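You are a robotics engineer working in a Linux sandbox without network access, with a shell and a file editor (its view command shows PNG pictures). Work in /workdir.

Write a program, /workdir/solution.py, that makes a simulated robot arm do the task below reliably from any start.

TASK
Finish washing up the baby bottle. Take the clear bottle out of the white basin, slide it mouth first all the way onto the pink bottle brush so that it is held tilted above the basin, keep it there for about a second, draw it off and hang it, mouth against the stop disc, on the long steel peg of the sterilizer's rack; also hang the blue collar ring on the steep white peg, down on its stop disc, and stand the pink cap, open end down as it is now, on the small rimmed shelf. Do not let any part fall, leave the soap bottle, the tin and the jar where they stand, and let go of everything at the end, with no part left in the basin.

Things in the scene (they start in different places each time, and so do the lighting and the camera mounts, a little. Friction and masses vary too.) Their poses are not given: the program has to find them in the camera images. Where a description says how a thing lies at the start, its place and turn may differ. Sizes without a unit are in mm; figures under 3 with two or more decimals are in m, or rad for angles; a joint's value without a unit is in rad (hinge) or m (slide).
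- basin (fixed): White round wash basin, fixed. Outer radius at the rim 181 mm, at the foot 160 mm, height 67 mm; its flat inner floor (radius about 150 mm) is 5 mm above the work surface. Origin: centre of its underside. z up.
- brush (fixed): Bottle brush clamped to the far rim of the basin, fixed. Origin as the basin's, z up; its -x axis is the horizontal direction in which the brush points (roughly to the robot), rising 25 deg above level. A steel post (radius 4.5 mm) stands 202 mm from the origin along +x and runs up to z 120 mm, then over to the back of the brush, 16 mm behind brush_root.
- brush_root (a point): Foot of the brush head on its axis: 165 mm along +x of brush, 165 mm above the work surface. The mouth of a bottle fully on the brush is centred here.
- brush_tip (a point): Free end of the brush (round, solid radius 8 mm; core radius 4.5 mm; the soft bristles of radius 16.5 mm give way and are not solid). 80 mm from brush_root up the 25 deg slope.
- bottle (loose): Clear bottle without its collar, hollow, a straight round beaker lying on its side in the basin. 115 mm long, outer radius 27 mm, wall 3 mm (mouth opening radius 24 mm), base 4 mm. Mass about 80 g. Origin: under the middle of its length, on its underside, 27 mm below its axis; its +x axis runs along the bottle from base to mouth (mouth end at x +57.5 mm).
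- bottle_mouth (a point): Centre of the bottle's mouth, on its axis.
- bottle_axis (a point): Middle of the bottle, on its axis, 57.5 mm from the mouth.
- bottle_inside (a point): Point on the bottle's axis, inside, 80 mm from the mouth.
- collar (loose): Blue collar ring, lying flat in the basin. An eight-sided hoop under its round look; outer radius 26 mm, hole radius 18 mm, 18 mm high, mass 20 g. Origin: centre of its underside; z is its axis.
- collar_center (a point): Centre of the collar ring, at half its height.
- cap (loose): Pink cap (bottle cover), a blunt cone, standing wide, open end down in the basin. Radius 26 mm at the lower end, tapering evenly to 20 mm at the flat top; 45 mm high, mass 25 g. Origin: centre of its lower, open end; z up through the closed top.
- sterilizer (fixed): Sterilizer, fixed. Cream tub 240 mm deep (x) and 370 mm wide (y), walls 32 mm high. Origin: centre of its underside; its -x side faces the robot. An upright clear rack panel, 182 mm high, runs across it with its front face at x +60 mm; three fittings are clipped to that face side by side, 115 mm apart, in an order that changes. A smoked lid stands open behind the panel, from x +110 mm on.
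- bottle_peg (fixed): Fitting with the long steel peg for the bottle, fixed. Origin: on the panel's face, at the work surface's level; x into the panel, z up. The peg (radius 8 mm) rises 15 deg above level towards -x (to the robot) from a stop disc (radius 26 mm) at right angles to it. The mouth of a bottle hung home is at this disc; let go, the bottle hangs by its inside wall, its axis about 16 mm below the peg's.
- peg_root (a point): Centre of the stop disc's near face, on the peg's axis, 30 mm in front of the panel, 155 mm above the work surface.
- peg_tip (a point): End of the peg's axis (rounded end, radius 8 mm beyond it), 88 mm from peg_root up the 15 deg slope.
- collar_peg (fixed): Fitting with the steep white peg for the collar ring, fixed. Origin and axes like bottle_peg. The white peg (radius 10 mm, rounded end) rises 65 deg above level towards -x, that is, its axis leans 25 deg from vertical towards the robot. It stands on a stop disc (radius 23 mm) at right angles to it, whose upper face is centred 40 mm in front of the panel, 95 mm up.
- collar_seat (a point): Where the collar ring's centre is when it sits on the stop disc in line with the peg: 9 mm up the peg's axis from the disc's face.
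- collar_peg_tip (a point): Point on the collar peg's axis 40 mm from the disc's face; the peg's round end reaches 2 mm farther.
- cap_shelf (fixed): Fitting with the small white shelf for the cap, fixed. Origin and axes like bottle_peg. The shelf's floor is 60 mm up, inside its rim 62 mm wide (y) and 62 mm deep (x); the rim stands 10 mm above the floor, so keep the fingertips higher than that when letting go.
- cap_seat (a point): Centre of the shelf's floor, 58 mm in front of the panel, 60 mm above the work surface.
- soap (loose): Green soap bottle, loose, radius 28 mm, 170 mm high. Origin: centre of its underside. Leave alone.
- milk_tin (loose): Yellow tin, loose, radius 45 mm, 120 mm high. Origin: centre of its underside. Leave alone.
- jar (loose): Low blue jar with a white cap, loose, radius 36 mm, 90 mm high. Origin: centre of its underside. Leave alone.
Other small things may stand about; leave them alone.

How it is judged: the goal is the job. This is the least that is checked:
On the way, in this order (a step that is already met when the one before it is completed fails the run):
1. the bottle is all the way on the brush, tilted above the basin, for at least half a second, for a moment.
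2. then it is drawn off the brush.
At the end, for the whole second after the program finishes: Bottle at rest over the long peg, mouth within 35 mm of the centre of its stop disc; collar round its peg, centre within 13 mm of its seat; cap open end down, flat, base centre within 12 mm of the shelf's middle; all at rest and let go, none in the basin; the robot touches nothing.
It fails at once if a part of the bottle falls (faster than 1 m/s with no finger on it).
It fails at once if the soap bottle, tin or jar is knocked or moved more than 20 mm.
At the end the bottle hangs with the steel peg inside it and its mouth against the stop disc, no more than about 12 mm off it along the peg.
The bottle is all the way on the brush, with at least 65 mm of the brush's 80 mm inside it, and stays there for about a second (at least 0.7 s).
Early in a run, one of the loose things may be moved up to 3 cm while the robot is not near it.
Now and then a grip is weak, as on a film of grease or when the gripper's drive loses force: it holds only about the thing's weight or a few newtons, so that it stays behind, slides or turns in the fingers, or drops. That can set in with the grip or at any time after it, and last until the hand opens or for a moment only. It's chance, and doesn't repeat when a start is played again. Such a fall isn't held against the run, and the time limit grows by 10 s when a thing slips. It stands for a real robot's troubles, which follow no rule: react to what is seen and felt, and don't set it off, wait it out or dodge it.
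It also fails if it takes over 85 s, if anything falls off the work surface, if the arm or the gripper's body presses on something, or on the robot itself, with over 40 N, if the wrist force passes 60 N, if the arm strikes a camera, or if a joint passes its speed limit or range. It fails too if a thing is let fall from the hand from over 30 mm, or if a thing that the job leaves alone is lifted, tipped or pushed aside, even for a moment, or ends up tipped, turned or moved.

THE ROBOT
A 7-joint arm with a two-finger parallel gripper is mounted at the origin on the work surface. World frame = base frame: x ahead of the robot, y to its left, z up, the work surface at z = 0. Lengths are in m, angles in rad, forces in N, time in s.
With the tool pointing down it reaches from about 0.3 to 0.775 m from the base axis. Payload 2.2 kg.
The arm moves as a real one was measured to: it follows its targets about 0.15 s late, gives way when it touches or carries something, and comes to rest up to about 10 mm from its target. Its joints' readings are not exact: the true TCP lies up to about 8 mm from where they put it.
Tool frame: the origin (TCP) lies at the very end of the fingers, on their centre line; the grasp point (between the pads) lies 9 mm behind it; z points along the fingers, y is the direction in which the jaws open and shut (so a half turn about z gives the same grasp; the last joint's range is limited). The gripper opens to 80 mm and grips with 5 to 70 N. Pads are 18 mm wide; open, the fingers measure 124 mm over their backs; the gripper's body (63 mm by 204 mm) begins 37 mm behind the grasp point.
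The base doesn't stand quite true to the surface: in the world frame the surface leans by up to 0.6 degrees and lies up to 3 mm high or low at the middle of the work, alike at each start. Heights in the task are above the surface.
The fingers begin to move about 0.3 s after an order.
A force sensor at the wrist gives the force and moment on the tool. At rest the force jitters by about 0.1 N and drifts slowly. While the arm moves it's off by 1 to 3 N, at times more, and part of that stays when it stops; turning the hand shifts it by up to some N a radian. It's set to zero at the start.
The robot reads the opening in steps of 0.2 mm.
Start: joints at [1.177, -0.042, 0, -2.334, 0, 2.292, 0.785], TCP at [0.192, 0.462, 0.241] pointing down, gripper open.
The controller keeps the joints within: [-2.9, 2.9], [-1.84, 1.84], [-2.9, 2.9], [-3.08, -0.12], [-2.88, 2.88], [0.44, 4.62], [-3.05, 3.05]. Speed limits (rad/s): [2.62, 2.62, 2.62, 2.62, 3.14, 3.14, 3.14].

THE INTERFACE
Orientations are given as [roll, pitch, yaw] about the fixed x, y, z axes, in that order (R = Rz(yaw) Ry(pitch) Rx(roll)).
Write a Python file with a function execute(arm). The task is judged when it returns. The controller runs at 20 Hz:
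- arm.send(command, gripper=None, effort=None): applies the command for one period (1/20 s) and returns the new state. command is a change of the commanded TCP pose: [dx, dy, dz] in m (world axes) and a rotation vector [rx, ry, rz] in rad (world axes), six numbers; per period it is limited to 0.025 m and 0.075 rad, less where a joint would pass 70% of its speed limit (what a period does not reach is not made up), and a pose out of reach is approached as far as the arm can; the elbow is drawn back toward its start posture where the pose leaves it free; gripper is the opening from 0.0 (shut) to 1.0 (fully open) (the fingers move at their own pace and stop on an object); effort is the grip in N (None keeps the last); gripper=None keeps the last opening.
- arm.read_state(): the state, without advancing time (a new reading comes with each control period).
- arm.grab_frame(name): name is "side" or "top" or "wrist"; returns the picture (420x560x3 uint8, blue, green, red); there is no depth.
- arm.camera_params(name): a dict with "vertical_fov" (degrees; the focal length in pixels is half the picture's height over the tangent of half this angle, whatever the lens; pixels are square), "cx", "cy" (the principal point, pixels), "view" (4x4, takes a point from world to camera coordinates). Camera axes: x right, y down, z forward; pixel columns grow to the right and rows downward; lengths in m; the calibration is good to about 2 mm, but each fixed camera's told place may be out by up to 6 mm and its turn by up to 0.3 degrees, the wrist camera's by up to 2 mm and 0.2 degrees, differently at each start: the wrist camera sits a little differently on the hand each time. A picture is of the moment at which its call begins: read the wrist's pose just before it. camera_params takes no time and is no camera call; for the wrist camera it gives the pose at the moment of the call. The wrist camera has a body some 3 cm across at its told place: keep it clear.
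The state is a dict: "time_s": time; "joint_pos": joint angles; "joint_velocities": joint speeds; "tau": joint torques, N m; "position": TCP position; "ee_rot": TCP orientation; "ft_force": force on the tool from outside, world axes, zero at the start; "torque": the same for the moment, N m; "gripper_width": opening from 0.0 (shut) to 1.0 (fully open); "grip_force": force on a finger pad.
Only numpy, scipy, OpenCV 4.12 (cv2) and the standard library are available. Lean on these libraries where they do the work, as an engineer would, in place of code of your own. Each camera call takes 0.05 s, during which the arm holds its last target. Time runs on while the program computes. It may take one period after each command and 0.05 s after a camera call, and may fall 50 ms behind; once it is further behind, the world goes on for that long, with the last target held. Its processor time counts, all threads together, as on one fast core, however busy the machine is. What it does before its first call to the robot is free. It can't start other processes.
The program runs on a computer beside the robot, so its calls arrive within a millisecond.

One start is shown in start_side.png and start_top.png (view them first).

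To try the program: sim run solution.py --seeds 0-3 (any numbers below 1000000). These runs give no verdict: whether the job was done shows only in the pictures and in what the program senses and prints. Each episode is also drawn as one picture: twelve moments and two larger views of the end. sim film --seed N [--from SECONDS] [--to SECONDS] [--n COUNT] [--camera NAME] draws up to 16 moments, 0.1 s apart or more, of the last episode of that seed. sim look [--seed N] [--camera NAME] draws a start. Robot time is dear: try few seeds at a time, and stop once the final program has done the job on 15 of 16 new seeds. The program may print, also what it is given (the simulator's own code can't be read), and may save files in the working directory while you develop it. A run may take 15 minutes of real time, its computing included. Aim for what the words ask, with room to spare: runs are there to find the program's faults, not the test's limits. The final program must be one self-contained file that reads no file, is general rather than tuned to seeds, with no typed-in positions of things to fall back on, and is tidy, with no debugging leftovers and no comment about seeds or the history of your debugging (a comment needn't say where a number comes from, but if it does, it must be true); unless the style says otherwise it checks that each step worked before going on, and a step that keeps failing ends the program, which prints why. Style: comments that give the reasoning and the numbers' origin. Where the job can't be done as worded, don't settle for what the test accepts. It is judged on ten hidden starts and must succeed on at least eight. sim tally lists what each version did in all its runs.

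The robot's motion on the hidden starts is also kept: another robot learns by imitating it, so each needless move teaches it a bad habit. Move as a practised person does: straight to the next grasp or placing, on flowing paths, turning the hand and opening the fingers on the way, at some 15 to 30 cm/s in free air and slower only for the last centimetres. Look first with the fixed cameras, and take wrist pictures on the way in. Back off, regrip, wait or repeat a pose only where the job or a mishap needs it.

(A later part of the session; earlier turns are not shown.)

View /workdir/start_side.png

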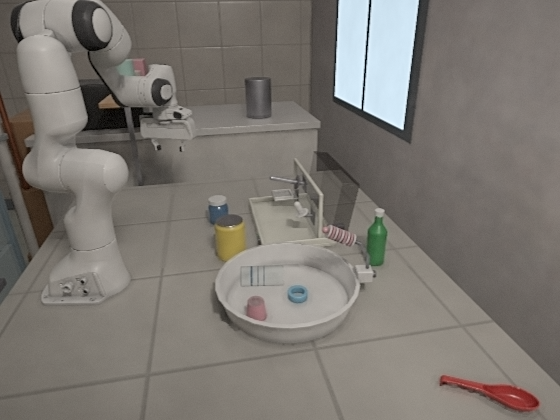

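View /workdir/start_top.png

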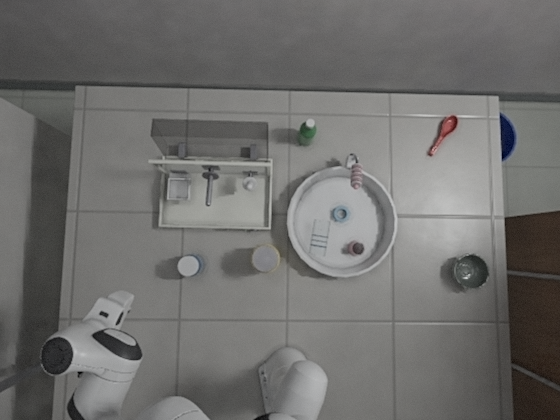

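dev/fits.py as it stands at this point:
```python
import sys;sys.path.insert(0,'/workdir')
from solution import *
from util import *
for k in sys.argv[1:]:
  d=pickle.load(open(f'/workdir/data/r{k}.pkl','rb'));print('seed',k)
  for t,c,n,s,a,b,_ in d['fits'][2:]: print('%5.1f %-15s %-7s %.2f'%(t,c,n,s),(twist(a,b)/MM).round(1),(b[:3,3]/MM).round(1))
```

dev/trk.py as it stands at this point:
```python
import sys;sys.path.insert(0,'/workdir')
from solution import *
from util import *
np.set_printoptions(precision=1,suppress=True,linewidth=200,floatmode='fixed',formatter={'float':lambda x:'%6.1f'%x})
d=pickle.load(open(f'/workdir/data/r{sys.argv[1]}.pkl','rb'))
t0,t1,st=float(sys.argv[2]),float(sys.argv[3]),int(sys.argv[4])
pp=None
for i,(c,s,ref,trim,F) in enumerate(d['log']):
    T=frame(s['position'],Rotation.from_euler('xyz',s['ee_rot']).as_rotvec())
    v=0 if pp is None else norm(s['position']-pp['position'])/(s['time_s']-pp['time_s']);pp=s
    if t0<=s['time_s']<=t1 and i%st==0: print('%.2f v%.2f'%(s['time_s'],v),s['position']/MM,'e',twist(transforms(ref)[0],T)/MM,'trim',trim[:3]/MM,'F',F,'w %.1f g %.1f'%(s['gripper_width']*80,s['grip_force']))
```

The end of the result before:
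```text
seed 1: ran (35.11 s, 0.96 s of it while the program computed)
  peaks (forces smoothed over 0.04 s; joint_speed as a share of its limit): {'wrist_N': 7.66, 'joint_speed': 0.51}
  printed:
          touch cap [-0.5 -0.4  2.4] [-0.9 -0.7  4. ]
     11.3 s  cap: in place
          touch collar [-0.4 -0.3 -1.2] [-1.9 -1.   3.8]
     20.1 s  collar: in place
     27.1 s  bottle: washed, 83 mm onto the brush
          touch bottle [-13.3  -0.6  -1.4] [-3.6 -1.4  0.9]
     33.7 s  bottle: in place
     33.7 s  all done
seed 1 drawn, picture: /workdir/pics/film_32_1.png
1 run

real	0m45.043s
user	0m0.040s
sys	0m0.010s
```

View /workdir/pics/film_32_1.png

```bash
cd /workdir/dev && python3 fits.py 1; python3 trk.py 1 0 40 4
```

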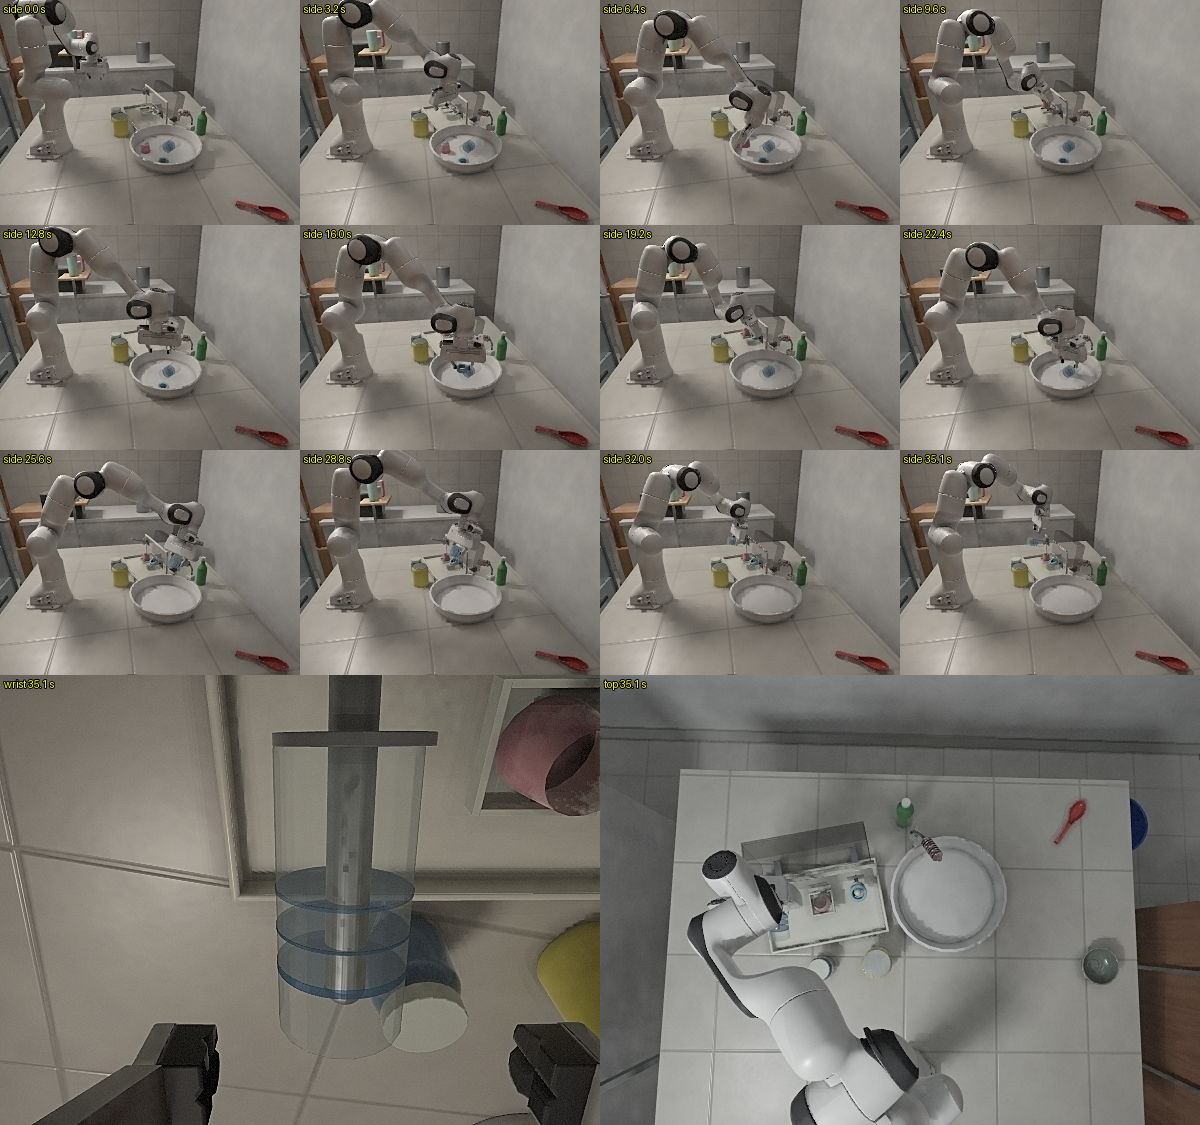

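```text
seed 1
  3.9 refine_station  basin   0.87 [0.7 0.1 1.3 0.  0.  0. ] [ 548.  -136.9    0.4]
  3.9 refine_part     cap     0.97 [1.2 0.2 0.3 0.  0.  0. ] [ 450.2 -118.7    5.7]
  3.9 refine_part     collar  0.00 [0. 0. 0. 0. 0. 0.] [ 515.  -232.9    5.4]
  4.0 refine_part     bottle  0.00 [0. 0. 0. 0. 0. 0.] [623.7 -97.8  32.4]
  4.4 refine_part     cap     0.96 [-1.   0.7  1.  -0.  -0.   0. ] [ 449.2 -118.     6.7]
  6.6 look_in_hand    cap     0.91 [-1.7 -1.9 -0.5 -0.8  0.   0. ] [ 448.2 -119.    65.8]
  9.0 look_in_hand    cap     0.86 [-0.2 -0.1  0.  -0.2  0.6 -0. ] [502.5 222.2 155.8]
  9.0 refine_station  rack    0.75 [  2.4   0.2   6.4   7.9 -34.5   7.1] [511.8 260.9   6.6]
  9.5 look_in_hand    cap     0.83 [ 0.6 -0.2  0.3  0.1 -0.2  0. ] [512.2 255.5 102.8]
  9.5 refine_station  rack    0.91 [ 1.   1.  -3.7  0.4  2.3 -7.2] [510.8 261.9   2.9]
 11.3 refine_station  rack    0.90 [ 0.4  0.2  1.9  6.5 -4.4  1.1] [511.2 262.    4.8]
 11.3 check_placed    cap     0.79 [-0.8 -0.2 -0.6 -6.9  5.6 -0.4] [512.1 261.8  64.3]
 13.2 refine_station  basin   0.82 [-1.   1.1 -0.1  0.   0.  -0. ] [ 545.  -137.7    0.3]
 13.2 refine_part     collar  0.97 [ 0.5  2.6  2.9 -0.  -0.  -0. ] [ 512.5 -230.3    8.4]
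 13.3 refine_part     bottle  0.55 [-5.   3.8  4.1  0.  -0.  47.3] [618.7 -91.1  36.5]
 13.8 refine_part     collar  0.91 [-0.4  1.4  1.1 -0.  -0.  -0. ] [ 512.1 -228.9    9.5]
 15.8 look_in_hand    collar  0.92 [-2.4  0.9 -1.  -2.3  0.7 -0. ] [ 510.7 -226.7   66.9]
 17.5 look_in_hand    collar  0.94 [-0.1 -0.2 -0.3 -0.6  1.9 -0.1] [501.7 125.4 177.6]
 17.5 refine_station  rack    0.92 [-0.7 -1.3  1.9 -7.7 18.8  1.3] [510.4 260.8   6.7]
 17.8 look_in_hand    collar  0.96 [ 0.  -0.1  0.  -0.5  1.4 -0.1] [520.  142.1 158.3]
 17.8 refine_station  rack    0.93 [-0.5  0.3  0.1 -0.3  5.3 -0.8] [509.9 261.    6.8]
 20.2 refine_station  rack    0.84 [-0.6 -0.9 -1.1 -5.7 10.8 -4.9] [509.3 260.2   5.7]
 20.2 check_placed    collar  0.94 [-0.4 -0.2 -0.3  0.5  1.7  0.8] [544.2 149.7  96.9]
 21.5 refine_station  basin   0.00 [0. 0. 0. 0. 0. 0.] [ 544.  -134.9    0.4]
 21.5 refine_part     bottle  0.66 [-2.9  3.8  4.2  0.  -0.  40.7] [620.8 -88.1  36.6]
 22.3 refine_part     bottle  0.68 [-0.4  0.  -0.2  0.  -0.   1.6] [620.4 -88.1  36.4]
 24.3 look_in_hand    bottle  0.70 [-1.9  2.2 -0.3  4.6 -6.2  6.7] [605.2 -86.2  86.3]
 24.9 look_in_hand    bottle  0.68 [ 0.   0.   0.   1.3 -0.9  1.9] [ 575.1 -103.2  196.7]
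 24.9 refine_station  basin   0.88 [ 0.4  0.1  0.3 -0.  -0.  -0. ] [ 546.4 -132.8    0.8]
 27.1 look_in_hand    bottle  0.46 [-0.1 -0.   0.   2.4 -3.6  0.9] [695.1 -55.9 163.8]
 27.1 look_in_hand    bottle  0.45 [-0.1 -0.   0.   2.4 -3.5  1. ] [695.2 -55.9 163.8]
 27.1 look_in_hand    bottle  0.45 [  0.8   0.4  -4.1 -65.6 121.5  -0.3] [695.1 -56.  163.9]
 27.2 look_in_hand    bottle  0.28 [  2.3   1.3   1.   33.8 -61.2   1.3] [695.7 -55.6 162.1]
 27.2 look_in_hand    bottle  0.16 [ 0.1 -0.3 -0.3  4.7 -8.5 -0. ] [698.9 -54.  214. ]
 28.6 look_in_hand    bottle  0.69 [ 0.   0.1 -0.  -2.2  3.5 -0.6] [588.3 -93.9 221.6]
 30.5 look_in_hand    bottle  0.68 [-0.1 -0.1 -0.  -0.3  0.2 -0.8] [396.  330.7 202.3]
 30.7 look_in_hand    bottle  0.70 [ 0.  -0.  -0.  -0.2  0.4 -0.1] [397.3 349.5 193.4]
 33.7 refine_station  rack    0.90 [  2.9   0.    0.4   4.2 -13.5  -1.7] [514.2 260.2   6.1]
 33.7 check_placed    bottle  0.53 [  0.8   0.3   1.7  -0.6 -12.2   1.4] [515.4 377.6 147.9]
0.98 v0.00 [ 191.5  461.0  240.8] e [  -0.1    0.0    0.0   -0.0   -0.0   -0.1] trim [  -0.0    0.0    0.0] F [  -0.1    0.2    0.0] w 79.9 g 0.0
1.18 v0.06 [ 195.0  458.5  239.8] e [  -0.3   -0.1   -0.5   -3.1   -0.5    0.7] trim [   0.1   -0.0   -0.0] F [  -1.0    0.7    0.1] w 79.9 g 0.0
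1.38 v0.19 [ 219.0  442.2  235.7] e [   1.3   -1.6   -1.4   -7.3    2.4   -1.1] trim [   0.0    0.0    0.1] F [   0.2    0.4    0.5] w 74.5 g 0.0
1.58 v0.25 [ 257.7  415.6  231.0] e [  -0.7   -0.7   -0.2   -5.0    2.9   -3.8] trim [   0.0    0.1    0.1] F [  -0.4    0.6    0.3] w 74.1 g 0.0
1.78 v0.27 [ 298.5  381.8  225.2] e [  -1.3   -1.1    0.5   -3.2    3.2   -4.5] trim [   0.1    0.1    0.1] F [   0.2    0.3   -0.5] w 74.1 g 0.0
1.98 v0.27 [ 336.2  344.4  218.1] e [  -1.0   -0.4   -0.1   -3.3    3.3   -4.4] trim [   0.1    0.1    0.1] F [   1.5    0.3   -0.5] w 74.1 g 0.0
2.18 v0.27 [ 370.1  303.3  211.1] e [  -0.3    0.1   -0.6   -4.2    0.8   -4.6] trim [   0.1    0.1    0.1] F [  -0.7    1.2   -0.5] w 74.1 g 0.0
2.38 v0.27 [ 397.9  257.8  204.8] e [  -0.5    0.1   -0.3   -4.6    2.0   -4.6] trim [   0.1    0.1    0.1] F [   0.3   -0.4    0.3] w 74.1 g 0.0
2.58 v0.27 [ 420.4  209.9  198.2] e [  -1.0    0.1   -0.3   -3.9    2.1   -4.3] trim [   0.1    0.1    0.1] F [  -0.3    0.7    0.0] w 74.1 g 0.0
2.78 v0.27 [ 437.8  159.8  191.7] e [  -0.7    0.6   -0.0   -3.5    2.1   -4.0] trim [   0.2    0.1    0.1] F [  -0.1   -0.6    0.6] w 74.1 g 0.0
2.98 v0.27 [ 449.4  108.1  184.8] e [  -0.8    0.8   -0.2   -3.3    2.9   -3.6] trim [   0.2    0.1    0.2] F [  -0.4   -0.1    0.6] w 74.1 g 0.0
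3.18 v0.26 [ 454.8   55.7  178.2] e [  -0.6    1.1   -0.0   -2.8    3.0   -3.3] trim [   0.2    0.1    0.2] F [  -0.6   -0.1    0.5] w 74.1 g 0.0
3.38 v0.23 [ 454.9    7.1  171.9] e [  -0.5    1.6    0.0   -0.3    2.8   -3.7] trim [   0.2    0.0    0.2] F [  -0.6   -0.3   -1.0] w 74.1 g 0.0
3.58 v0.21 [ 450.3  -35.2  166.2] e [  -0.1    1.6   -0.2    1.0    1.5   -2.3] trim [   0.2   -0.1    0.2] F [  -1.9   -0.0   -0.3] w 74.1 g 0.0
3.78 v0.17 [ 444.0  -72.1  158.8] e [   0.0    1.2   -0.5   -0.8    2.3   -2.1] trim [   0.2   -0.1    0.2] F [   0.3    0.1    0.0] w 74.1 g 0.0
4.03 v0.10 [ 440.2  -93.4  139.5] e [  -0.2    2.2    2.7   -2.9    7.4    4.2] trim [   0.3   -0.2    0.2] F [  -0.6   -0.3    0.2] w 74.1 g 0.0
4.23 v0.18 [ 444.2 -105.4  112.1] e [  -0.3    3.2    1.4    0.3    0.3    3.0] trim [   0.3   -0.5   -0.0] F [  -0.1    0.3    0.3] w 74.1 g 0.0
4.48 v0.09 [ 447.1 -116.9   81.7] e [  -0.7    0.4    0.5    4.6    3.8    1.4] trim [   0.4   -0.6    0.0] F [   0.2   -0.7   -0.4] w 74.1 g 0.0
4.68 v0.09 [ 447.8 -115.3   66.1] e [   0.3    1.7    1.4    4.1    0.4    2.4] trim [   0.4   -0.7   -0.2] F [   0.9    0.3    0.3] w 74.1 g 0.0
4.88 v0.07 [ 446.8 -116.1   50.0] e [  -0.4    0.7   -1.0    2.5    1.9    2.2] trim [   0.4   -1.0   -0.2] F [  -0.1    0.2    0.2] w 74.1 g 0.0
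5.08 v0.04 [ 447.1 -116.0   40.0] e [   0.1    0.7   -0.3    3.8    0.5    1.0] trim [   0.4   -1.1   -0.1] F [  -0.1    0.0    0.2] w 74.1 g 0.0
5.28 v0.01 [ 446.8 -116.1   36.7] e [  -0.1    0.5    0.3    4.5   -0.4    0.8] trim [   0.4   -1.2   -0.1] F [   0.1    0.6    0.0] w 74.1 g 0.0
5.48 v0.00 [ 446.7 -116.1   35.9] e [  -0.1    0.5   -0.2    1.0    1.3    0.1] trim [   0.4   -1.4   -0.1] F [   0.1   -0.1    0.2] w 71.9 g 0.0
5.73 v0.00 [ 446.7 -116.4   35.2] e [  -0.2    0.2   -0.9    0.5    1.5   -0.4] trim [   0.4   -1.5    0.0] F [  -0.2    0.0    0.1] w 48.5 g 0.0
5.93 v0.00 [ 447.1 -116.5   35.0] e [   0.2    0.1   -1.2    0.7    1.8    0.1] trim [   0.5   -1.5    0.3] F [  -0.4    0.0    1.3] w 42.9 g 19.9
6.13 v0.05 [ 449.1 -116.8   39.3] e [   2.3   -0.2   -1.2   -1.2   -4.1   -0.0] trim [   0.3   -1.5    0.6] F [   0.4   -0.2   -0.6] w 42.9 g 19.8
6.33 v0.13 [ 447.8 -115.8   59.6] e [   1.0    0.8    0.6    3.3   -0.7   -0.3] trim [   0.1   -1.5    0.7] F [   0.1    0.1   -0.9] w 42.9 g 19.8
6.53 v0.20 [ 447.3 -115.6   94.7] e [   0.4    0.8    0.8    3.4   -2.1   -0.6] trim [   0.0   -1.6    0.6] F [   0.1   -0.4   -1.1] w 42.9 g 19.8
6.78 v0.16 [ 446.2 -109.7  140.6] e [  -0.4   -0.2   -4.3    5.8    1.8    3.5] trim [   0.0   -1.6    0.6] F [  -0.5   -1.7    0.8] w 42.9 g 19.8
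6.98 v0.16 [ 447.7  -86.9  162.4] e [   1.7    0.2   -0.0    1.1    4.4    5.3] trim [  -0.0   -1.6    0.9] F [  -0.9   -0.2    0.9] w 42.9 g 19.8
7.18 v0.15 [ 448.1  -56.4  166.8] e [   0.7    0.4    0.2   -0.6    1.6    7.3] trim [  -0.1   -1.6    0.8] F [  -0.6    1.2    0.8] w 42.9 g 19.8
7.38 v0.16 [ 453.0  -26.6  168.8] e [   0.1   -0.2   -0.6   -1.4    1.0    6.4] trim [  -0.2   -1.6    0.9] F [  -0.4   -0.5    0.3] w 42.9 g 19.8
7.58 v0.16 [ 460.5    4.4  172.1] e [  -0.0   -0.0   -0.1   -1.7    0.5    5.9] trim [  -0.2   -1.6    0.9] F [  -0.0   -0.4   -0.4] w 42.9 g 19.8
7.78 v0.16 [ 468.0   35.9  175.0] e [  -0.6   -0.2   -0.1   -2.2    0.7    5.5] trim [  -0.1   -1.6    0.9] F [  -0.3   -0.7    1.1] w 42.9 g 19.8
7.98 v0.17 [ 474.2   68.6  177.8] e [  -0.7   -0.4   -0.1   -2.9    1.1    5.4] trim [  -0.1   -1.6    0.9] F [   0.2   -0.8    0.6] w 42.9 g 19.8
8.18 v0.17 [ 478.8  102.3  181.5] e [  -1.5   -1.1    0.6   -2.9    1.7    3.7] trim [  -0.1   -1.6    0.9] F [   0.5    0.1   -0.3] w 42.9 g 19.8
8.38 v0.18 [ 484.2  136.9  183.0] e [  -1.8   -1.5   -0.6   -6.2    1.1    0.4] trim [   0.0   -1.5    0.9] F [  -0.4   -0.4    0.0] w 42.9 g 19.8
8.58 v0.17 [ 491.8  170.9  185.0] e [  -0.7   -0.4   -1.0   -3.9    1.5    0.3] trim [   0.1   -1.4    0.9] F [  -0.7    0.1   -0.3] w 42.9 g 19.8
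8.78 v0.15 [ 499.7  201.2  186.8] e [  -0.4   -2.1   -0.6   -5.5    3.4    2.7] trim [   0.1   -1.4    1.0] F [   0.5   -0.4   -0.4] w 42.9 g 19.8
9.03 v0.14 [ 506.6  234.3  179.2] e [  -0.9   -1.3   -2.2   -4.8    5.7   -6.0] trim [   0.2   -1.1    1.0] F [  -0.8    0.2   -0.5] w 42.9 g 19.8
9.23 v0.12 [ 510.9  246.3  162.0] e [  -0.7   -2.4    1.2   -6.6    5.8   -3.7] trim [   0.3   -0.9    1.0] F [   0.2    0.4    0.8] w 42.9 g 19.8
9.43 v0.12 [ 512.5  252.6  137.1] e [  -0.9   -1.8   -1.4   -4.6    3.8   -4.6] trim [   0.4   -0.7    1.0] F [  -1.0   -0.3   -0.4] w 42.9 g 19.8
9.68 v0.06 [ 512.2  257.7  115.8] e [   0.2   -1.6    2.5   -4.1    0.4   -2.0] trim [   0.5   -0.5    1.1] F [  -0.4   -0.2   -0.1] w 42.9 g 19.8
9.88 v0.07 [ 509.4  259.3  100.3] e [  -1.9   -1.0    0.3   -3.9    3.7   -4.6] trim [   0.6   -0.3    0.7] F [  -0.0   -0.3   -0.2] w 42.9 g 19.8
10.08 v0.03 [ 511.7  260.3   94.0] e [   1.2    0.5    0.0   -1.0   -3.4   -1.5] trim [   0.9   -0.1    0.8] F [  -0.9   -0.7    4.0] w 42.9 g 20.0
10.28 v0.00 [ 512.4  260.5   94.0] e [   1.9    0.7    0.1   -0.5   -5.4   -1.0] trim [   0.5   -0.3    0.8] F [  -0.3   -0.5    3.2] w 42.9 g 20.0
10.48 v0.01 [ 512.4  260.1   93.3] e [   1.9    0.3   -0.6   -1.8   -4.6    0.1] trim [   0.0   -0.4    0.8] F [   0.1   -0.1    0.5] w 53.7 g 0.0
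10.68 v0.02 [ 511.5  259.9   93.8] e [   1.9    0.5   -2.4   -1.8   -3.9    0.7] trim [  -0.4   -0.5    1.1] F [   0.4    0.1   -0.4] w 71.9 g 0.0
10.88 v0.13 [ 504.4  256.9  109.4] e [  -0.0   -0.5    0.4   -4.1   -1.4   -0.2] trim [  -0.6   -0.5    1.4] F [  -0.7    0.7   -0.3] w 73.9 g 0.0
11.08 v0.16 [ 496.4  249.6  137.7] e [  -0.3   -1.2    2.2   -3.4    0.6   -3.2] trim [  -0.6   -0.5    1.3] F [  -0.8   -0.0    0.7] w 74.1 g 0.0
11.28 v0.21 [ 494.0  229.4  168.7] e [  -0.4   -1.3   -1.0   -1.0    4.5   -3.2] trim [  -0.6   -0.4    1.2] F [  -0.2    1.2    0.6] w 74.1 g 0.0
11.53 v0.23 [ 494.9  182.9  191.1] e [  -1.8    5.4   -3.2    1.2    2.8   -9.3] trim [  -0.6   -0.4    1.3] F [  -0.6    1.6   -0.1] w 74.1 g 0.0
11.73 v0.30 [ 500.4  122.2  197.2] e [  -0.1   -2.5   -0.5   -1.1    2.0   -7.3] trim [  -0.6   -0.5    1.3] F [  -0.3   -1.7    0.2] w 74.1 g 0.0
11.93 v0.24 [ 504.2   71.7  196.3] e [  -2.4    0.5    1.0    2.1    1.5   -3.1] trim [  -0.5   -0.4    1.3] F [  -0.5    0.6    1.0] w 74.1 g 0.0
12.13 v0.27 [ 510.2   19.5  190.4] e [  -1.9    1.6    0.7    3.0   -0.3   -3.0] trim [  -0.5   -0.4    1.3] F [   1.0    0.4   -1.6] w 74.1 g 0.0
12.33 v0.27 [ 512.9  -34.4  183.0] e [  -1.0    1.1   -0.0    3.3   -0.8   -3.1] trim [  -0.4   -0.5    1.3] F [   0.4   -0.2   -0.6] w 74.1 g 0.0
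12.53 v0.27 [ 512.1  -87.1  175.2] e [  -0.7    1.5    0.5    3.2   -1.7   -3.0] trim [  -0.4   -0.5    1.3] F [  -0.7    0.4    0.4] w 74.1 g 0.0
12.73 v0.25 [ 511.0 -137.2  165.0] e [  -0.7    1.6    0.8    3.1   -2.2   -3.3] trim [  -0.4   -0.6    1.3] F [  -0.2   -0.3    0.6] w 74.1 g 0.0
12.93 v0.21 [ 511.6 -180.1  153.1] e [  -0.9    1.4    0.9    3.2   -1.9   -2.7] trim [  -0.3   -0.6    1.2] F [   0.7   -0.1   -0.1] w 74.1 g 0.0
13.13 v0.16 [ 512.8 -213.9  138.6] e [  -1.1    1.6    0.9    4.3   -1.1   -2.9] trim [  -0.3   -0.7    1.2] F [  -0.1    0.7   -0.3] w 74.1 g 0.0
13.38 v0.11 [ 514.0 -230.9  113.3] e [  -0.4    1.3    3.3    4.4    3.0    0.5] trim [  -0.2   -0.8    1.1] F [   0.5   -0.1   -0.4] w 74.1 g 0.0
13.58 v0.15 [ 512.9 -231.7   85.5] e [  -0.1    0.2    1.3    1.9    3.4    4.2] trim [  -0.2   -0.9    0.9] F [  -0.2    0.2   -0.5] w 74.1 g 0.0
13.83 v0.10 [ 511.5 -230.7   56.0] e [  -0.7    0.3   -2.6    1.9    1.6    8.5] trim [  -0.1   -0.9    0.9] F [   0.0    0.3   -0.6] w 74.1 g 0.0
14.03 v0.07 [ 511.4 -230.4   43.5] e [  -0.7    0.2    2.9    1.5    0.9    7.5] trim [  -0.0   -0.9    0.7] F [   0.1    0.3    0.7] w 74.1 g 0.0
14.23 v0.08 [ 510.7 -229.6   27.7] e [  -1.2    0.5    0.4   -1.7    2.7    4.1] trim [   0.1   -1.0    0.4] F [   1.0   -0.1    0.4] w 74.1 g 0.0
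14.43 v0.03 [ 511.3 -229.5   17.7] e [  -0.6    0.1    0.1   -2.7    1.8    3.7] trim [   0.3   -1.1    0.4] F [  -0.3    0.1   -0.2] w 74.1 g 0.0
14.63 v0.01 [ 511.4 -229.5   15.3] e [  -0.4    0.1    0.5    0.1    0.4    1.2] trim [   0.4   -1.1    0.3] F [  -0.1    0.3   -0.2] w 74.1 g 0.0
14.83 v0.00 [ 511.6 -229.2   14.7] e [  -0.3    0.4    0.1    2.6   -0.4   -1.4] trim [   0.5   -1.1    0.2] F [   0.1   -0.1    0.0] w 71.9 g 0.0
15.08 v0.00 [ 511.8 -229.0   14.6] e [  -0.0    0.6    0.0    4.4   -1.5   -3.6] trim [   0.6   -1.3    0.2] F [  -0.0   -0.0    0.1] w 52.0 g 25.0
15.28 v0.00 [ 512.1 -229.1   14.7] e [   0.3    0.5   -0.9    4.5   -2.2   -4.2] trim [   0.5   -1.4    0.2] F [  -0.2    0.0   -0.2] w 52.0 g 25.0
15.48 v0.09 [ 513.9 -229.2   24.7] e [   2.1    0.4   -1.3    4.6   -4.5   -3.2] trim [   0.4   -1.5    0.5] F [  -0.0   -0.3   -0.4] w 52.0 g 25.0
15.68 v0.17 [ 513.4 -228.3   53.6] e [   1.5    1.3    0.6    6.0   -3.7   -2.3] trim [   0.2   -1.5    0.5] F [  -0.2   -0.2   -0.8] w 52.0 g 25.0
15.93 v0.19 [ 511.2 -226.2  103.7] e [  -0.1   -0.2   -1.5    1.9    0.0   -0.4] trim [   0.1   -1.6    0.4] F [   0.3   -0.1    1.1] w 52.0 g 25.0
16.13 v0.24 [ 508.5 -204.1  134.0] e [   1.1   -1.8   -2.9   -0.8    4.6   -0.2] trim [   0.2   -1.5    0.6] F [  -0.5   -2.4   -0.4] w 52.0 g 25.0
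16.33 v0.26 [ 504.2 -153.3  149.4] e [   2.6    1.9    0.9    2.1    2.5    3.8] trim [   0.1   -1.5    0.6] F [   0.3    0.8    0.3] w 52.0 g 25.0
16.53 v0.26 [ 499.6 -102.8  155.1] e [   0.6   -0.4   -0.7   -0.2    2.3    4.0] trim [   0.0   -1.5    0.6] F [  -0.9   -0.3   -0.6] w 52.0 g 25.0
16.73 v0.27 [ 498.5  -49.0  162.9] e [   0.5    0.4   -0.4   -1.1    2.4    5.2] trim [   0.0   -1.5    0.6] F [   0.6    0.1    0.7] w 52.0 g 25.0
16.93 v0.26 [ 495.1    3.5  170.8] e [  -0.1    0.1   -0.2   -2.3    3.1    5.7] trim [   0.0   -1.5    0.7] F [   0.1   -0.0    0.6] w 52.0 g 25.0
17.13 v0.25 [ 492.4   54.0  177.7] e [  -0.5   -0.7   -0.8   -3.3    3.9    4.8] trim [   0.0   -1.5    0.7] F [  -0.7   -0.3   -0.9] w 52.0 g 25.0
17.33 v0.20 [ 494.0   97.2  184.0] e [  -1.5   -2.1   -0.2   -7.2    3.2    4.3] trim [   0.0   -1.5    0.7] F [   0.3   -0.3   -0.3] w 52.0 g 25.0
17.58 v0.14 [ 505.2  133.7  178.0] e [   0.1    1.6   -2.8    0.9    2.1   -2.7] trim [   0.2   -1.3    0.7] F [   0.2    0.3    0.2] w 52.0 g 25.0
17.78 v0.10 [ 517.7  139.2  163.8] e [  -1.8   -2.6   -0.2   -1.5    2.6   -2.0] trim [   0.3   -1.2    0.9] F [   0.2    0.3    0.1] w 52.0 g 25.0
18.03 v0.07 [ 528.2  143.7  147.1] e [  -1.8   -0.7    1.3   -3.6    3.4   -2.5] trim [   0.5   -1.0    0.9] F [  -0.4   -0.1    0.1] w 52.0 g 25.0
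18.23 v0.08 [ 535.1  144.8  132.4] e [  -1.1   -1.1   -0.8   -3.3    3.4   -2.5] trim [   0.8   -0.9    0.8] F [   0.1   -0.1    0.2] w 52.0 g 25.0
18.43 v0.06 [ 541.6  146.7  120.3] e [  -0.5   -0.6   -1.1   -3.0    2.5   -0.8] trim [   0.9   -0.7    1.0] F [   0.0   -0.2    0.1] w 52.0 g 25.0
18.63 v0.04 [ 545.7  147.9  112.6] e [  -0.7   -0.4   -0.2   -1.4    2.8   -0.2] trim [   1.0   -0.6    1.1] F [  -0.2   -0.1   -0.3] w 52.0 g 25.0
18.83 v0.03 [ 548.4  148.3  107.2] e [  -0.6   -0.6   -0.4   -0.6    2.8   -0.3] trim [   1.2   -0.5    1.1] F [  -0.7    0.1    0.2] w 52.0 g 25.0
19.03 v0.00 [ 550.2  149.0  106.1] e [   0.5    0.2    0.3   -0.7   -1.6    1.1] trim [   1.2   -0.5    1.2] F [  -3.2   -1.3    4.9] w 52.0 g 25.0
19.23 v0.00 [ 550.3  149.0  106.2] e [   0.5    0.3    0.3   -1.0   -1.9    1.2] trim [   1.1   -0.5    1.1] F [  -3.0   -1.3    4.4] w 52.0 g 25.0
19.43 v0.00 [ 550.2  148.7  105.4] e [   0.4   -0.1   -0.6   -0.8   -0.4   -0.0] trim [   1.0   -0.5    1.1] F [   0.1   -0.4    0.0] w 67.6 g 0.0
19.63 v0.04 [ 550.0  148.8  108.5] e [   1.8    0.3   -1.4    0.2   -3.9    0.3] trim [   0.8   -0.6    1.3] F [   0.2   -0.3   -0.6] w 73.9 g 0.0
19.83 v0.14 [ 543.1  146.1  128.0] e [   1.1   -0.9    1.1   -1.8   -1.5   -2.3] trim [   0.6   -0.5    1.5] F [   0.9   -1.4    0.2] w 74.1 g 0.0
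20.03 v0.16 [ 533.8  143.2  156.7] e [  -0.0    0.0    0.9    0.6    1.0   -1.1] trim [   0.5   -0.5    1.3] F [  -1.1    0.6    0.2] w 74.1 g 0.0
20.28 v0.15 [ 521.8  115.6  180.7] e [   0.7    1.3   -1.6    1.1    1.6   -5.9] trim [   0.6   -0.4    1.3] F [   0.3    0.7    0.9] w 74.1 g 0.0
20.48 v0.31 [ 509.3   68.6  179.3] e [   1.1    1.7   -1.4    1.0    1.9   -4.8] trim [   0.5   -0.5    1.4] F [   0.6    1.4   -1.0] w 74.1 g 0.0
20.68 v0.25 [ 500.0   12.8  174.2] e [   0.1   -1.4    0.4    0.3   -0.4   -3.8] trim [   0.5   -0.5    1.4] F [  -0.5   -1.4    0.1] w 74.1 g 0.0
20.88 v0.26 [ 492.0  -36.3  167.7] e [  -1.2    2.5    1.1    4.5   -2.6   -1.8] trim [   0.5   -0.5    1.4] F [  -0.2   -0.5    0.6] w 74.1 g 0.0
21.08 v0.26 [ 487.5  -89.3  160.1] e [   0.1    1.5    0.5    3.9   -3.8   -2.8] trim [   0.6   -0.6    1.4] F [   0.3    0.0   -0.3] w 74.1 g 0.0
21.28 v0.21 [ 488.0 -135.1  153.4] e [   0.3    1.6    0.1    3.7   -3.9   -2.6] trim [   0.5   -0.7    1.4] F [  -0.9   -0.5   -0.5] w 74.1 g 0.0
21.53 v0.11 [ 498.8 -166.9  142.4] e [   1.2   -0.4   -0.9    2.4   -0.5   -0.7] trim [   0.5   -0.8    1.3] F [   0.5   -0.8    0.7] w 74.1 g 0.0
21.73 v0.13 [ 512.9 -164.8  128.5] e [  -2.4   -1.6    2.4    3.1    2.0    0.9] trim [   0.6   -0.7    1.3] F [   0.4   -0.3    0.7] w 74.1 g 0.0
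21.93 v0.16 [ 532.8 -149.7  109.8] e [  -0.4    1.2    0.9    3.3   -1.9    0.4] trim [   0.8   -0.7    1.1] F [  -0.3   -0.1    0.1] w 74.1 g 0.0
22.13 v0.13 [ 550.5 -137.4   91.8] e [  -0.3    1.2    0.2    2.5   -1.4   -0.4] trim [   0.8   -0.8    1.1] F [   0.5    0.5   -0.2] w 74.1 g 0.0
22.38 v0.08 [ 565.6 -128.6   72.3] e [  -1.1    0.1    1.7    1.4    0.0   -0.3] trim [   0.8   -0.9    1.0] F [   0.5    0.6    0.2] w 74.1 g 0.0
22.58 v0.08 [ 568.8 -126.3   57.7] e [  -0.9    0.7    2.0    1.2    0.1   -0.3] trim [   1.0   -0.9    0.7] F [   0.0    0.3    0.1] w 74.1 g 0.0
22.78 v0.07 [ 569.5 -126.2   41.6] e [  -0.2    0.8   -0.3    0.2   -0.2    0.7] trim [   1.1   -1.0    0.5] F [   0.0   -0.6   -0.2] w 74.1 g 0.0
22.98 v0.03 [ 569.8 -126.3   31.5] e [   0.2    0.7    0.3   -0.6   -0.9    2.0] trim [   1.1   -1.2    0.6] F [   0.3    0.5    0.1] w 74.1 g 0.0
23.18 v0.01 [ 569.6 -126.2   28.4] e [  -0.0    0.8    0.6   -0.7   -0.5    2.5] trim [   1.0   -1.3    0.4] F [  -0.2   -0.0   -0.2] w 74.1 g 0.0
23.38 v0.00 [ 569.7 -126.3   27.4] e [   0.1    0.7   -0.0   -0.8    0.0    2.7] trim [   1.0   -1.5    0.3] F [  -0.1    0.1    0.2] w 71.9 g 0.0
23.63 v0.00 [ 570.0 -126.4   27.4] e [   0.4    0.6   -0.1   -0.9   -0.4    2.7] trim [   1.0   -1.7    0.4] F [  -0.4    0.2    0.2] w 53.3 g 40.0
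23.83 v0.01 [ 570.3 -126.4   27.8] e [   0.7    0.6   -2.0   -1.0   -1.2    2.7] trim [   0.9   -1.8    0.5] F [   0.1    0.1   -0.7] w 53.3 g 40.0
24.03 v0.11 [ 570.6 -126.5   42.2] e [   1.6    0.5   -1.7    0.2   -0.9   -0.1] trim [   0.7   -1.9    0.9] F [   0.6    0.8   -1.2] w 53.3 g 40.0
24.23 v0.18 [ 561.0 -126.1   71.4] e [   0.2    0.0    0.4    3.2    1.4   -2.6] trim [   0.6   -1.9    0.9] F [   0.4   -0.2    0.0] w 53.3 g 40.0
24.48 v0.20 [ 533.6 -124.6  113.6] e [   2.6    0.5   -4.3    7.9  -16.9    3.5] trim [   0.6   -1.9    0.9] F [  -0.1   -0.4   -0.1] w 53.3 g 40.0
24.68 v0.29 [ 518.1 -128.6  162.2] e [   1.8    0.4   -4.0    6.9   -8.3    1.5] trim [   0.5   -2.0    1.1] F [  -1.6    0.3   -1.8] w 53.3 g 40.0
24.88 v0.21 [ 522.5 -136.7  210.1] e [   0.7   -0.1    0.2    6.0   -9.9   -1.4] trim [   0.5   -2.0    1.2] F [  -0.4    0.2    0.6] w 53.3 g 40.0
25.13 v0.11 [ 544.3 -138.7  228.3] e [  -3.2   -1.0   -1.6    3.4   -6.3   -2.8] trim [   0.5   -1.9    1.2] F [  -0.1   -0.2    0.7] w 53.3 g 40.0
25.33 v0.15 [ 569.8 -127.4  222.8] e [  -0.1    0.0    0.8   -1.7   -7.4   -2.6] trim [   0.7   -1.8    1.2] F [   0.4   -0.0    0.5] w 53.3 g 40.0
25.53 v0.14 [ 592.1 -115.6  209.8] e [  -0.0   -0.4   -0.4   -0.4   -5.0   -3.7] trim [   0.7   -1.8    1.2] F [  -0.1   -0.3   -0.5] w 53.3 g 40.0
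25.73 v0.13 [ 613.3 -104.1  198.5] e [  -0.3   -0.8   -0.2    0.2   -4.7   -3.9] trim [   0.7   -1.8    1.2] F [   0.5   -0.2   -0.5] w 53.3 g 40.0
25.93 v0.09 [ 629.9  -93.9  189.9] e [  -0.9   -0.2    0.4    0.0   -3.8   -3.3] trim [   0.8   -1.7    1.2] F [   0.3    0.6   -0.5] w 53.3 g 40.0
26.13 v0.04 [ 639.1  -88.8  184.6] e [  -1.0   -0.2    0.1   -0.2   -2.4   -3.0] trim [   1.0   -1.7    1.1] F [   0.6    0.2   -0.1] w 53.3 g 40.0
26.33 v0.01 [ 642.3  -87.4  183.0] e [  -0.2   -0.1   -0.2    0.0   -1.8   -2.8] trim [   1.1   -1.7    1.1] F [   0.1   -0.1   -0.1] w 53.3 g 40.0
26.53 v0.00 [ 643.1  -87.3  182.8] e [   0.4   -0.2   -0.4   -0.3   -1.8   -2.8] trim [   1.1   -1.6    1.2] F [  -0.1   -0.0    0.0] w 53.3 g 40.0
26.73 v0.00 [ 643.1  -87.3  182.7] e [   0.4   -0.2   -0.4   -0.3   -1.8   -2.8] trim [   1.0   -1.6    1.3] F [  -0.2   -0.1    0.1] w 53.3 g 40.0
26.93 v0.00 [ 643.1  -87.3  182.7] e [   0.4   -0.2   -0.4   -0.3   -1.8   -2.8] trim [   0.9   -1.5    1.4] F [  -0.2   -0.2    0.0] w 53.3 g 40.0
27.23 v0.00 [ 643.1  -87.3  182.7] e [   0.4   -0.2   -0.4   -0.3   -1.8   -2.8] trim [   0.8   -1.5    1.5] F [  -0.2   -0.2   -0.1] w 53.3 g 40.0
27.43 v0.02 [ 641.9  -87.3  183.0] e [   1.1    0.8   -1.2    0.0   -0.3   -3.1] trim [   0.7   -1.5    1.6] F [   0.3    0.1   -0.0] w 53.3 g 40.0
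27.63 v0.11 [ 630.5  -92.1  190.6] e [   0.8    2.2    0.6    0.8    2.8   -7.6] trim [   0.5   -1.8    1.8] F [   0.0    0.9   -0.2] w 53.3 g 40.0
27.83 v0.14 [ 611.2 -107.7  202.0] e [   1.9   -2.1    1.1   -1.1    2.5   -1.1] trim [   0.4   -1.8    1.7] F [  -0.6   -0.1    0.4] w 53.3 g 40.0
28.03 v0.13 [ 589.3 -119.4  212.4] e [   2.1   -1.6   -0.3    0.7    3.7   -0.7] trim [   0.3   -1.6    1.6] F [   0.2   -0.3   -0.5] w 53.3 g 40.0
28.23 v0.14 [ 566.9 -130.5  224.8] e [   1.8   -0.7    0.3    0.2    3.4   -0.3] trim [   0.1   -1.5    1.7] F [  -0.6    0.2    0.2] w 53.3 g 40.0
28.43 v0.12 [ 545.3 -133.4  235.8] e [   1.2   -0.7    0.2    4.5    3.1    1.2] trim [  -0.0   -1.5    1.6] F [  -0.3   -1.7    0.1] w 53.3 g 40.0
28.68 v0.21 [ 525.2  -96.3  246.0] e [   1.9   -2.8    0.1   -4.3    2.4    7.9] trim [  -0.1   -1.5    1.6] F [  -1.0    0.0   -0.2] w 53.3 g 40.0
28.88 v0.31 [ 510.4  -43.9  250.1] e [   1.6   -1.1   -0.8    1.8    3.6    4.4] trim [  -0.2   -1.4    1.6] F [   0.2    0.4   -0.1] w 53.3 g 40.0
29.08 v0.26 [ 494.3   10.3  253.1] e [   0.2    1.4    0.6   -1.8    2.7    6.4] trim [  -0.2   -1.4    1.6] F [   0.7    0.1    0.1] w 53.3 g 40.0
29.28 v0.26 [ 477.5   59.4  251.5] e [  -0.1   -0.9    0.2   -0.9    2.5    5.0] trim [  -0.2   -1.4    1.6] F [  -1.0    0.4   -0.9] w 53.3 g 40.0
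29.48 v0.27 [ 457.8  110.1  248.3] e [  -0.3   -0.2    0.1   -1.8    2.7    5.7] trim [  -0.2   -1.4    1.6] F [   0.3    0.8   -0.4] w 53.3 g 40.0
29.68 v0.27 [ 433.4  157.8  244.8] e [  -0.5   -0.4    0.3   -2.7    2.7    6.1] trim [  -0.2   -1.4    1.6] F [   1.2   -0.0   -0.2] w 53.3 g 40.0
29.88 v0.27 [ 405.4  203.1  239.6] e [  -0.4   -0.7    0.1   -2.9    2.5    6.0] trim [  -0.2   -1.3    1.6] F [  -0.0    0.2    0.3] w 53.3 g 40.0
30.08 v0.25 [ 376.7  246.1  231.9] e [  -0.4   -0.9   -0.1   -3.6    2.1    6.3] trim [  -0.2   -1.3    1.6] F [   0.3    0.5   -0.0] w 53.3 g 40.0
30.28 v0.21 [ 351.7  283.2  222.9] e [  -0.9   -1.8    0.7   -3.3   -0.2    5.7] trim [  -0.1   -1.3    1.6] F [  -0.9   -0.2    0.4] w 53.3 g 40.0
30.48 v0.17 [ 335.0  314.7  210.9] e [  -0.6   -2.1   -0.4   -2.6   -1.0    5.0] trim [  -0.1   -1.2    1.6] F [   0.3    0.2    0.3] w 53.3 g 40.0
30.78 v0.12 [ 345.6  340.2  199.1] e [   0.2   -0.1    0.2    1.4    0.1    0.8] trim [   0.0   -1.0    1.6] F [  -1.0    0.2   -0.1] w 53.3 g 40.0
30.98 v0.16 [ 371.3  346.4  191.5] e [  -2.4   -0.9    1.1    0.1   -6.6   -2.2] trim [   0.2   -0.9    1.6] F [  -0.1   -0.6   -0.4] w 53.3 g 40.0
31.18 v0.14 [ 398.9  351.3  181.4] e [  -0.5   -1.3   -0.1   -0.9   -1.5    1.2] trim [   0.3   -0.9    1.5] F [   0.4   -0.1   -0.5] w 53.3 g 40.0
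31.38 v0.12 [ 421.9  355.7  170.3] e [  -0.6   -1.6    0.0   -1.1    1.0    1.4] trim [   0.4   -0.7    1.5] F [  -0.0    0.1   -0.1] w 53.3 g 40.0
31.58 v0.07 [ 437.6  358.9  162.4] e [  -1.0   -1.7    0.5   -1.7    0.5    1.5] trim [   0.5   -0.5    1.5] F [   0.4    0.2   -0.6] w 53.3 g 40.0
31.78 v0.04 [ 446.2  360.9  158.6] e [  -0.5   -1.3    0.1   -1.9    0.1    1.4] trim [   0.7   -0.2    1.4] F [  -0.5   -0.4    0.3] w 53.3 g 40.0
31.98 v0.03 [ 451.7  362.6  156.7] e [  -0.0   -0.7   -0.4   -1.9   -0.0    1.4] trim [   0.7    0.0    1.5] F [  -0.1    0.1   -0.2] w 53.3 g 40.0
32.18 v0.00 [ 452.0  362.5  156.1] e [  -0.1   -0.1    0.1   -8.5    8.9    3.0] trim [   0.8    0.1    1.5] F [  -4.5   -1.7    1.3] w 53.3 g 40.0
32.38 v0.00 [ 451.8  362.7  156.1] e [  -0.3    0.1    0.1   -9.1    8.7    3.7] trim [   0.8    0.1    1.5] F [  -2.4   -1.0    1.0] w 53.3 g 40.0
32.58 v0.00 [ 452.5  361.9  156.1] e [   0.4   -0.7   -0.1   -8.6    9.0    2.2] trim [   0.8    0.2    1.5] F [  -0.2   -0.2    0.9] w 68.9 g 0.0
32.78 v0.04 [ 454.5  363.3  158.6] e [   1.2    0.4   -1.6   -2.6    5.9    0.0] trim [   0.7    0.3    1.6] F [  -0.3   -0.4    0.4] w 73.9 g 0.0
32.98 v0.13 [ 459.1  364.2  177.3] e [   1.1    0.3   -0.3    3.3   -6.3   -0.8] trim [   0.5    0.2    1.8] F [  -0.3    0.2    0.7] w 74.1 g 0.0
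33.18 v0.15 [ 463.1  364.4  207.6] e [  -0.3   -0.8    1.5    4.0   -7.6   -0.7] trim [   0.5    0.2    1.8] F [  -0.1   -0.4    0.5] w 74.1 g 0.0
33.38 v0.07 [ 465.2  365.1  228.7] e [  -0.1   -0.6    0.0    3.8   -5.0   -0.0] trim [   0.5    0.3    1.7] F [   0.3   -0.3    1.0] w 74.1 g 0.0
33.58 v0.01 [ 465.8  365.7  234.0] e [   0.3   -0.0    0.0    3.1   -3.7    0.5] trim [   0.5    0.4    1.7] F [  -0.4    0.3    0.2] w 74.1 g 0.0
```

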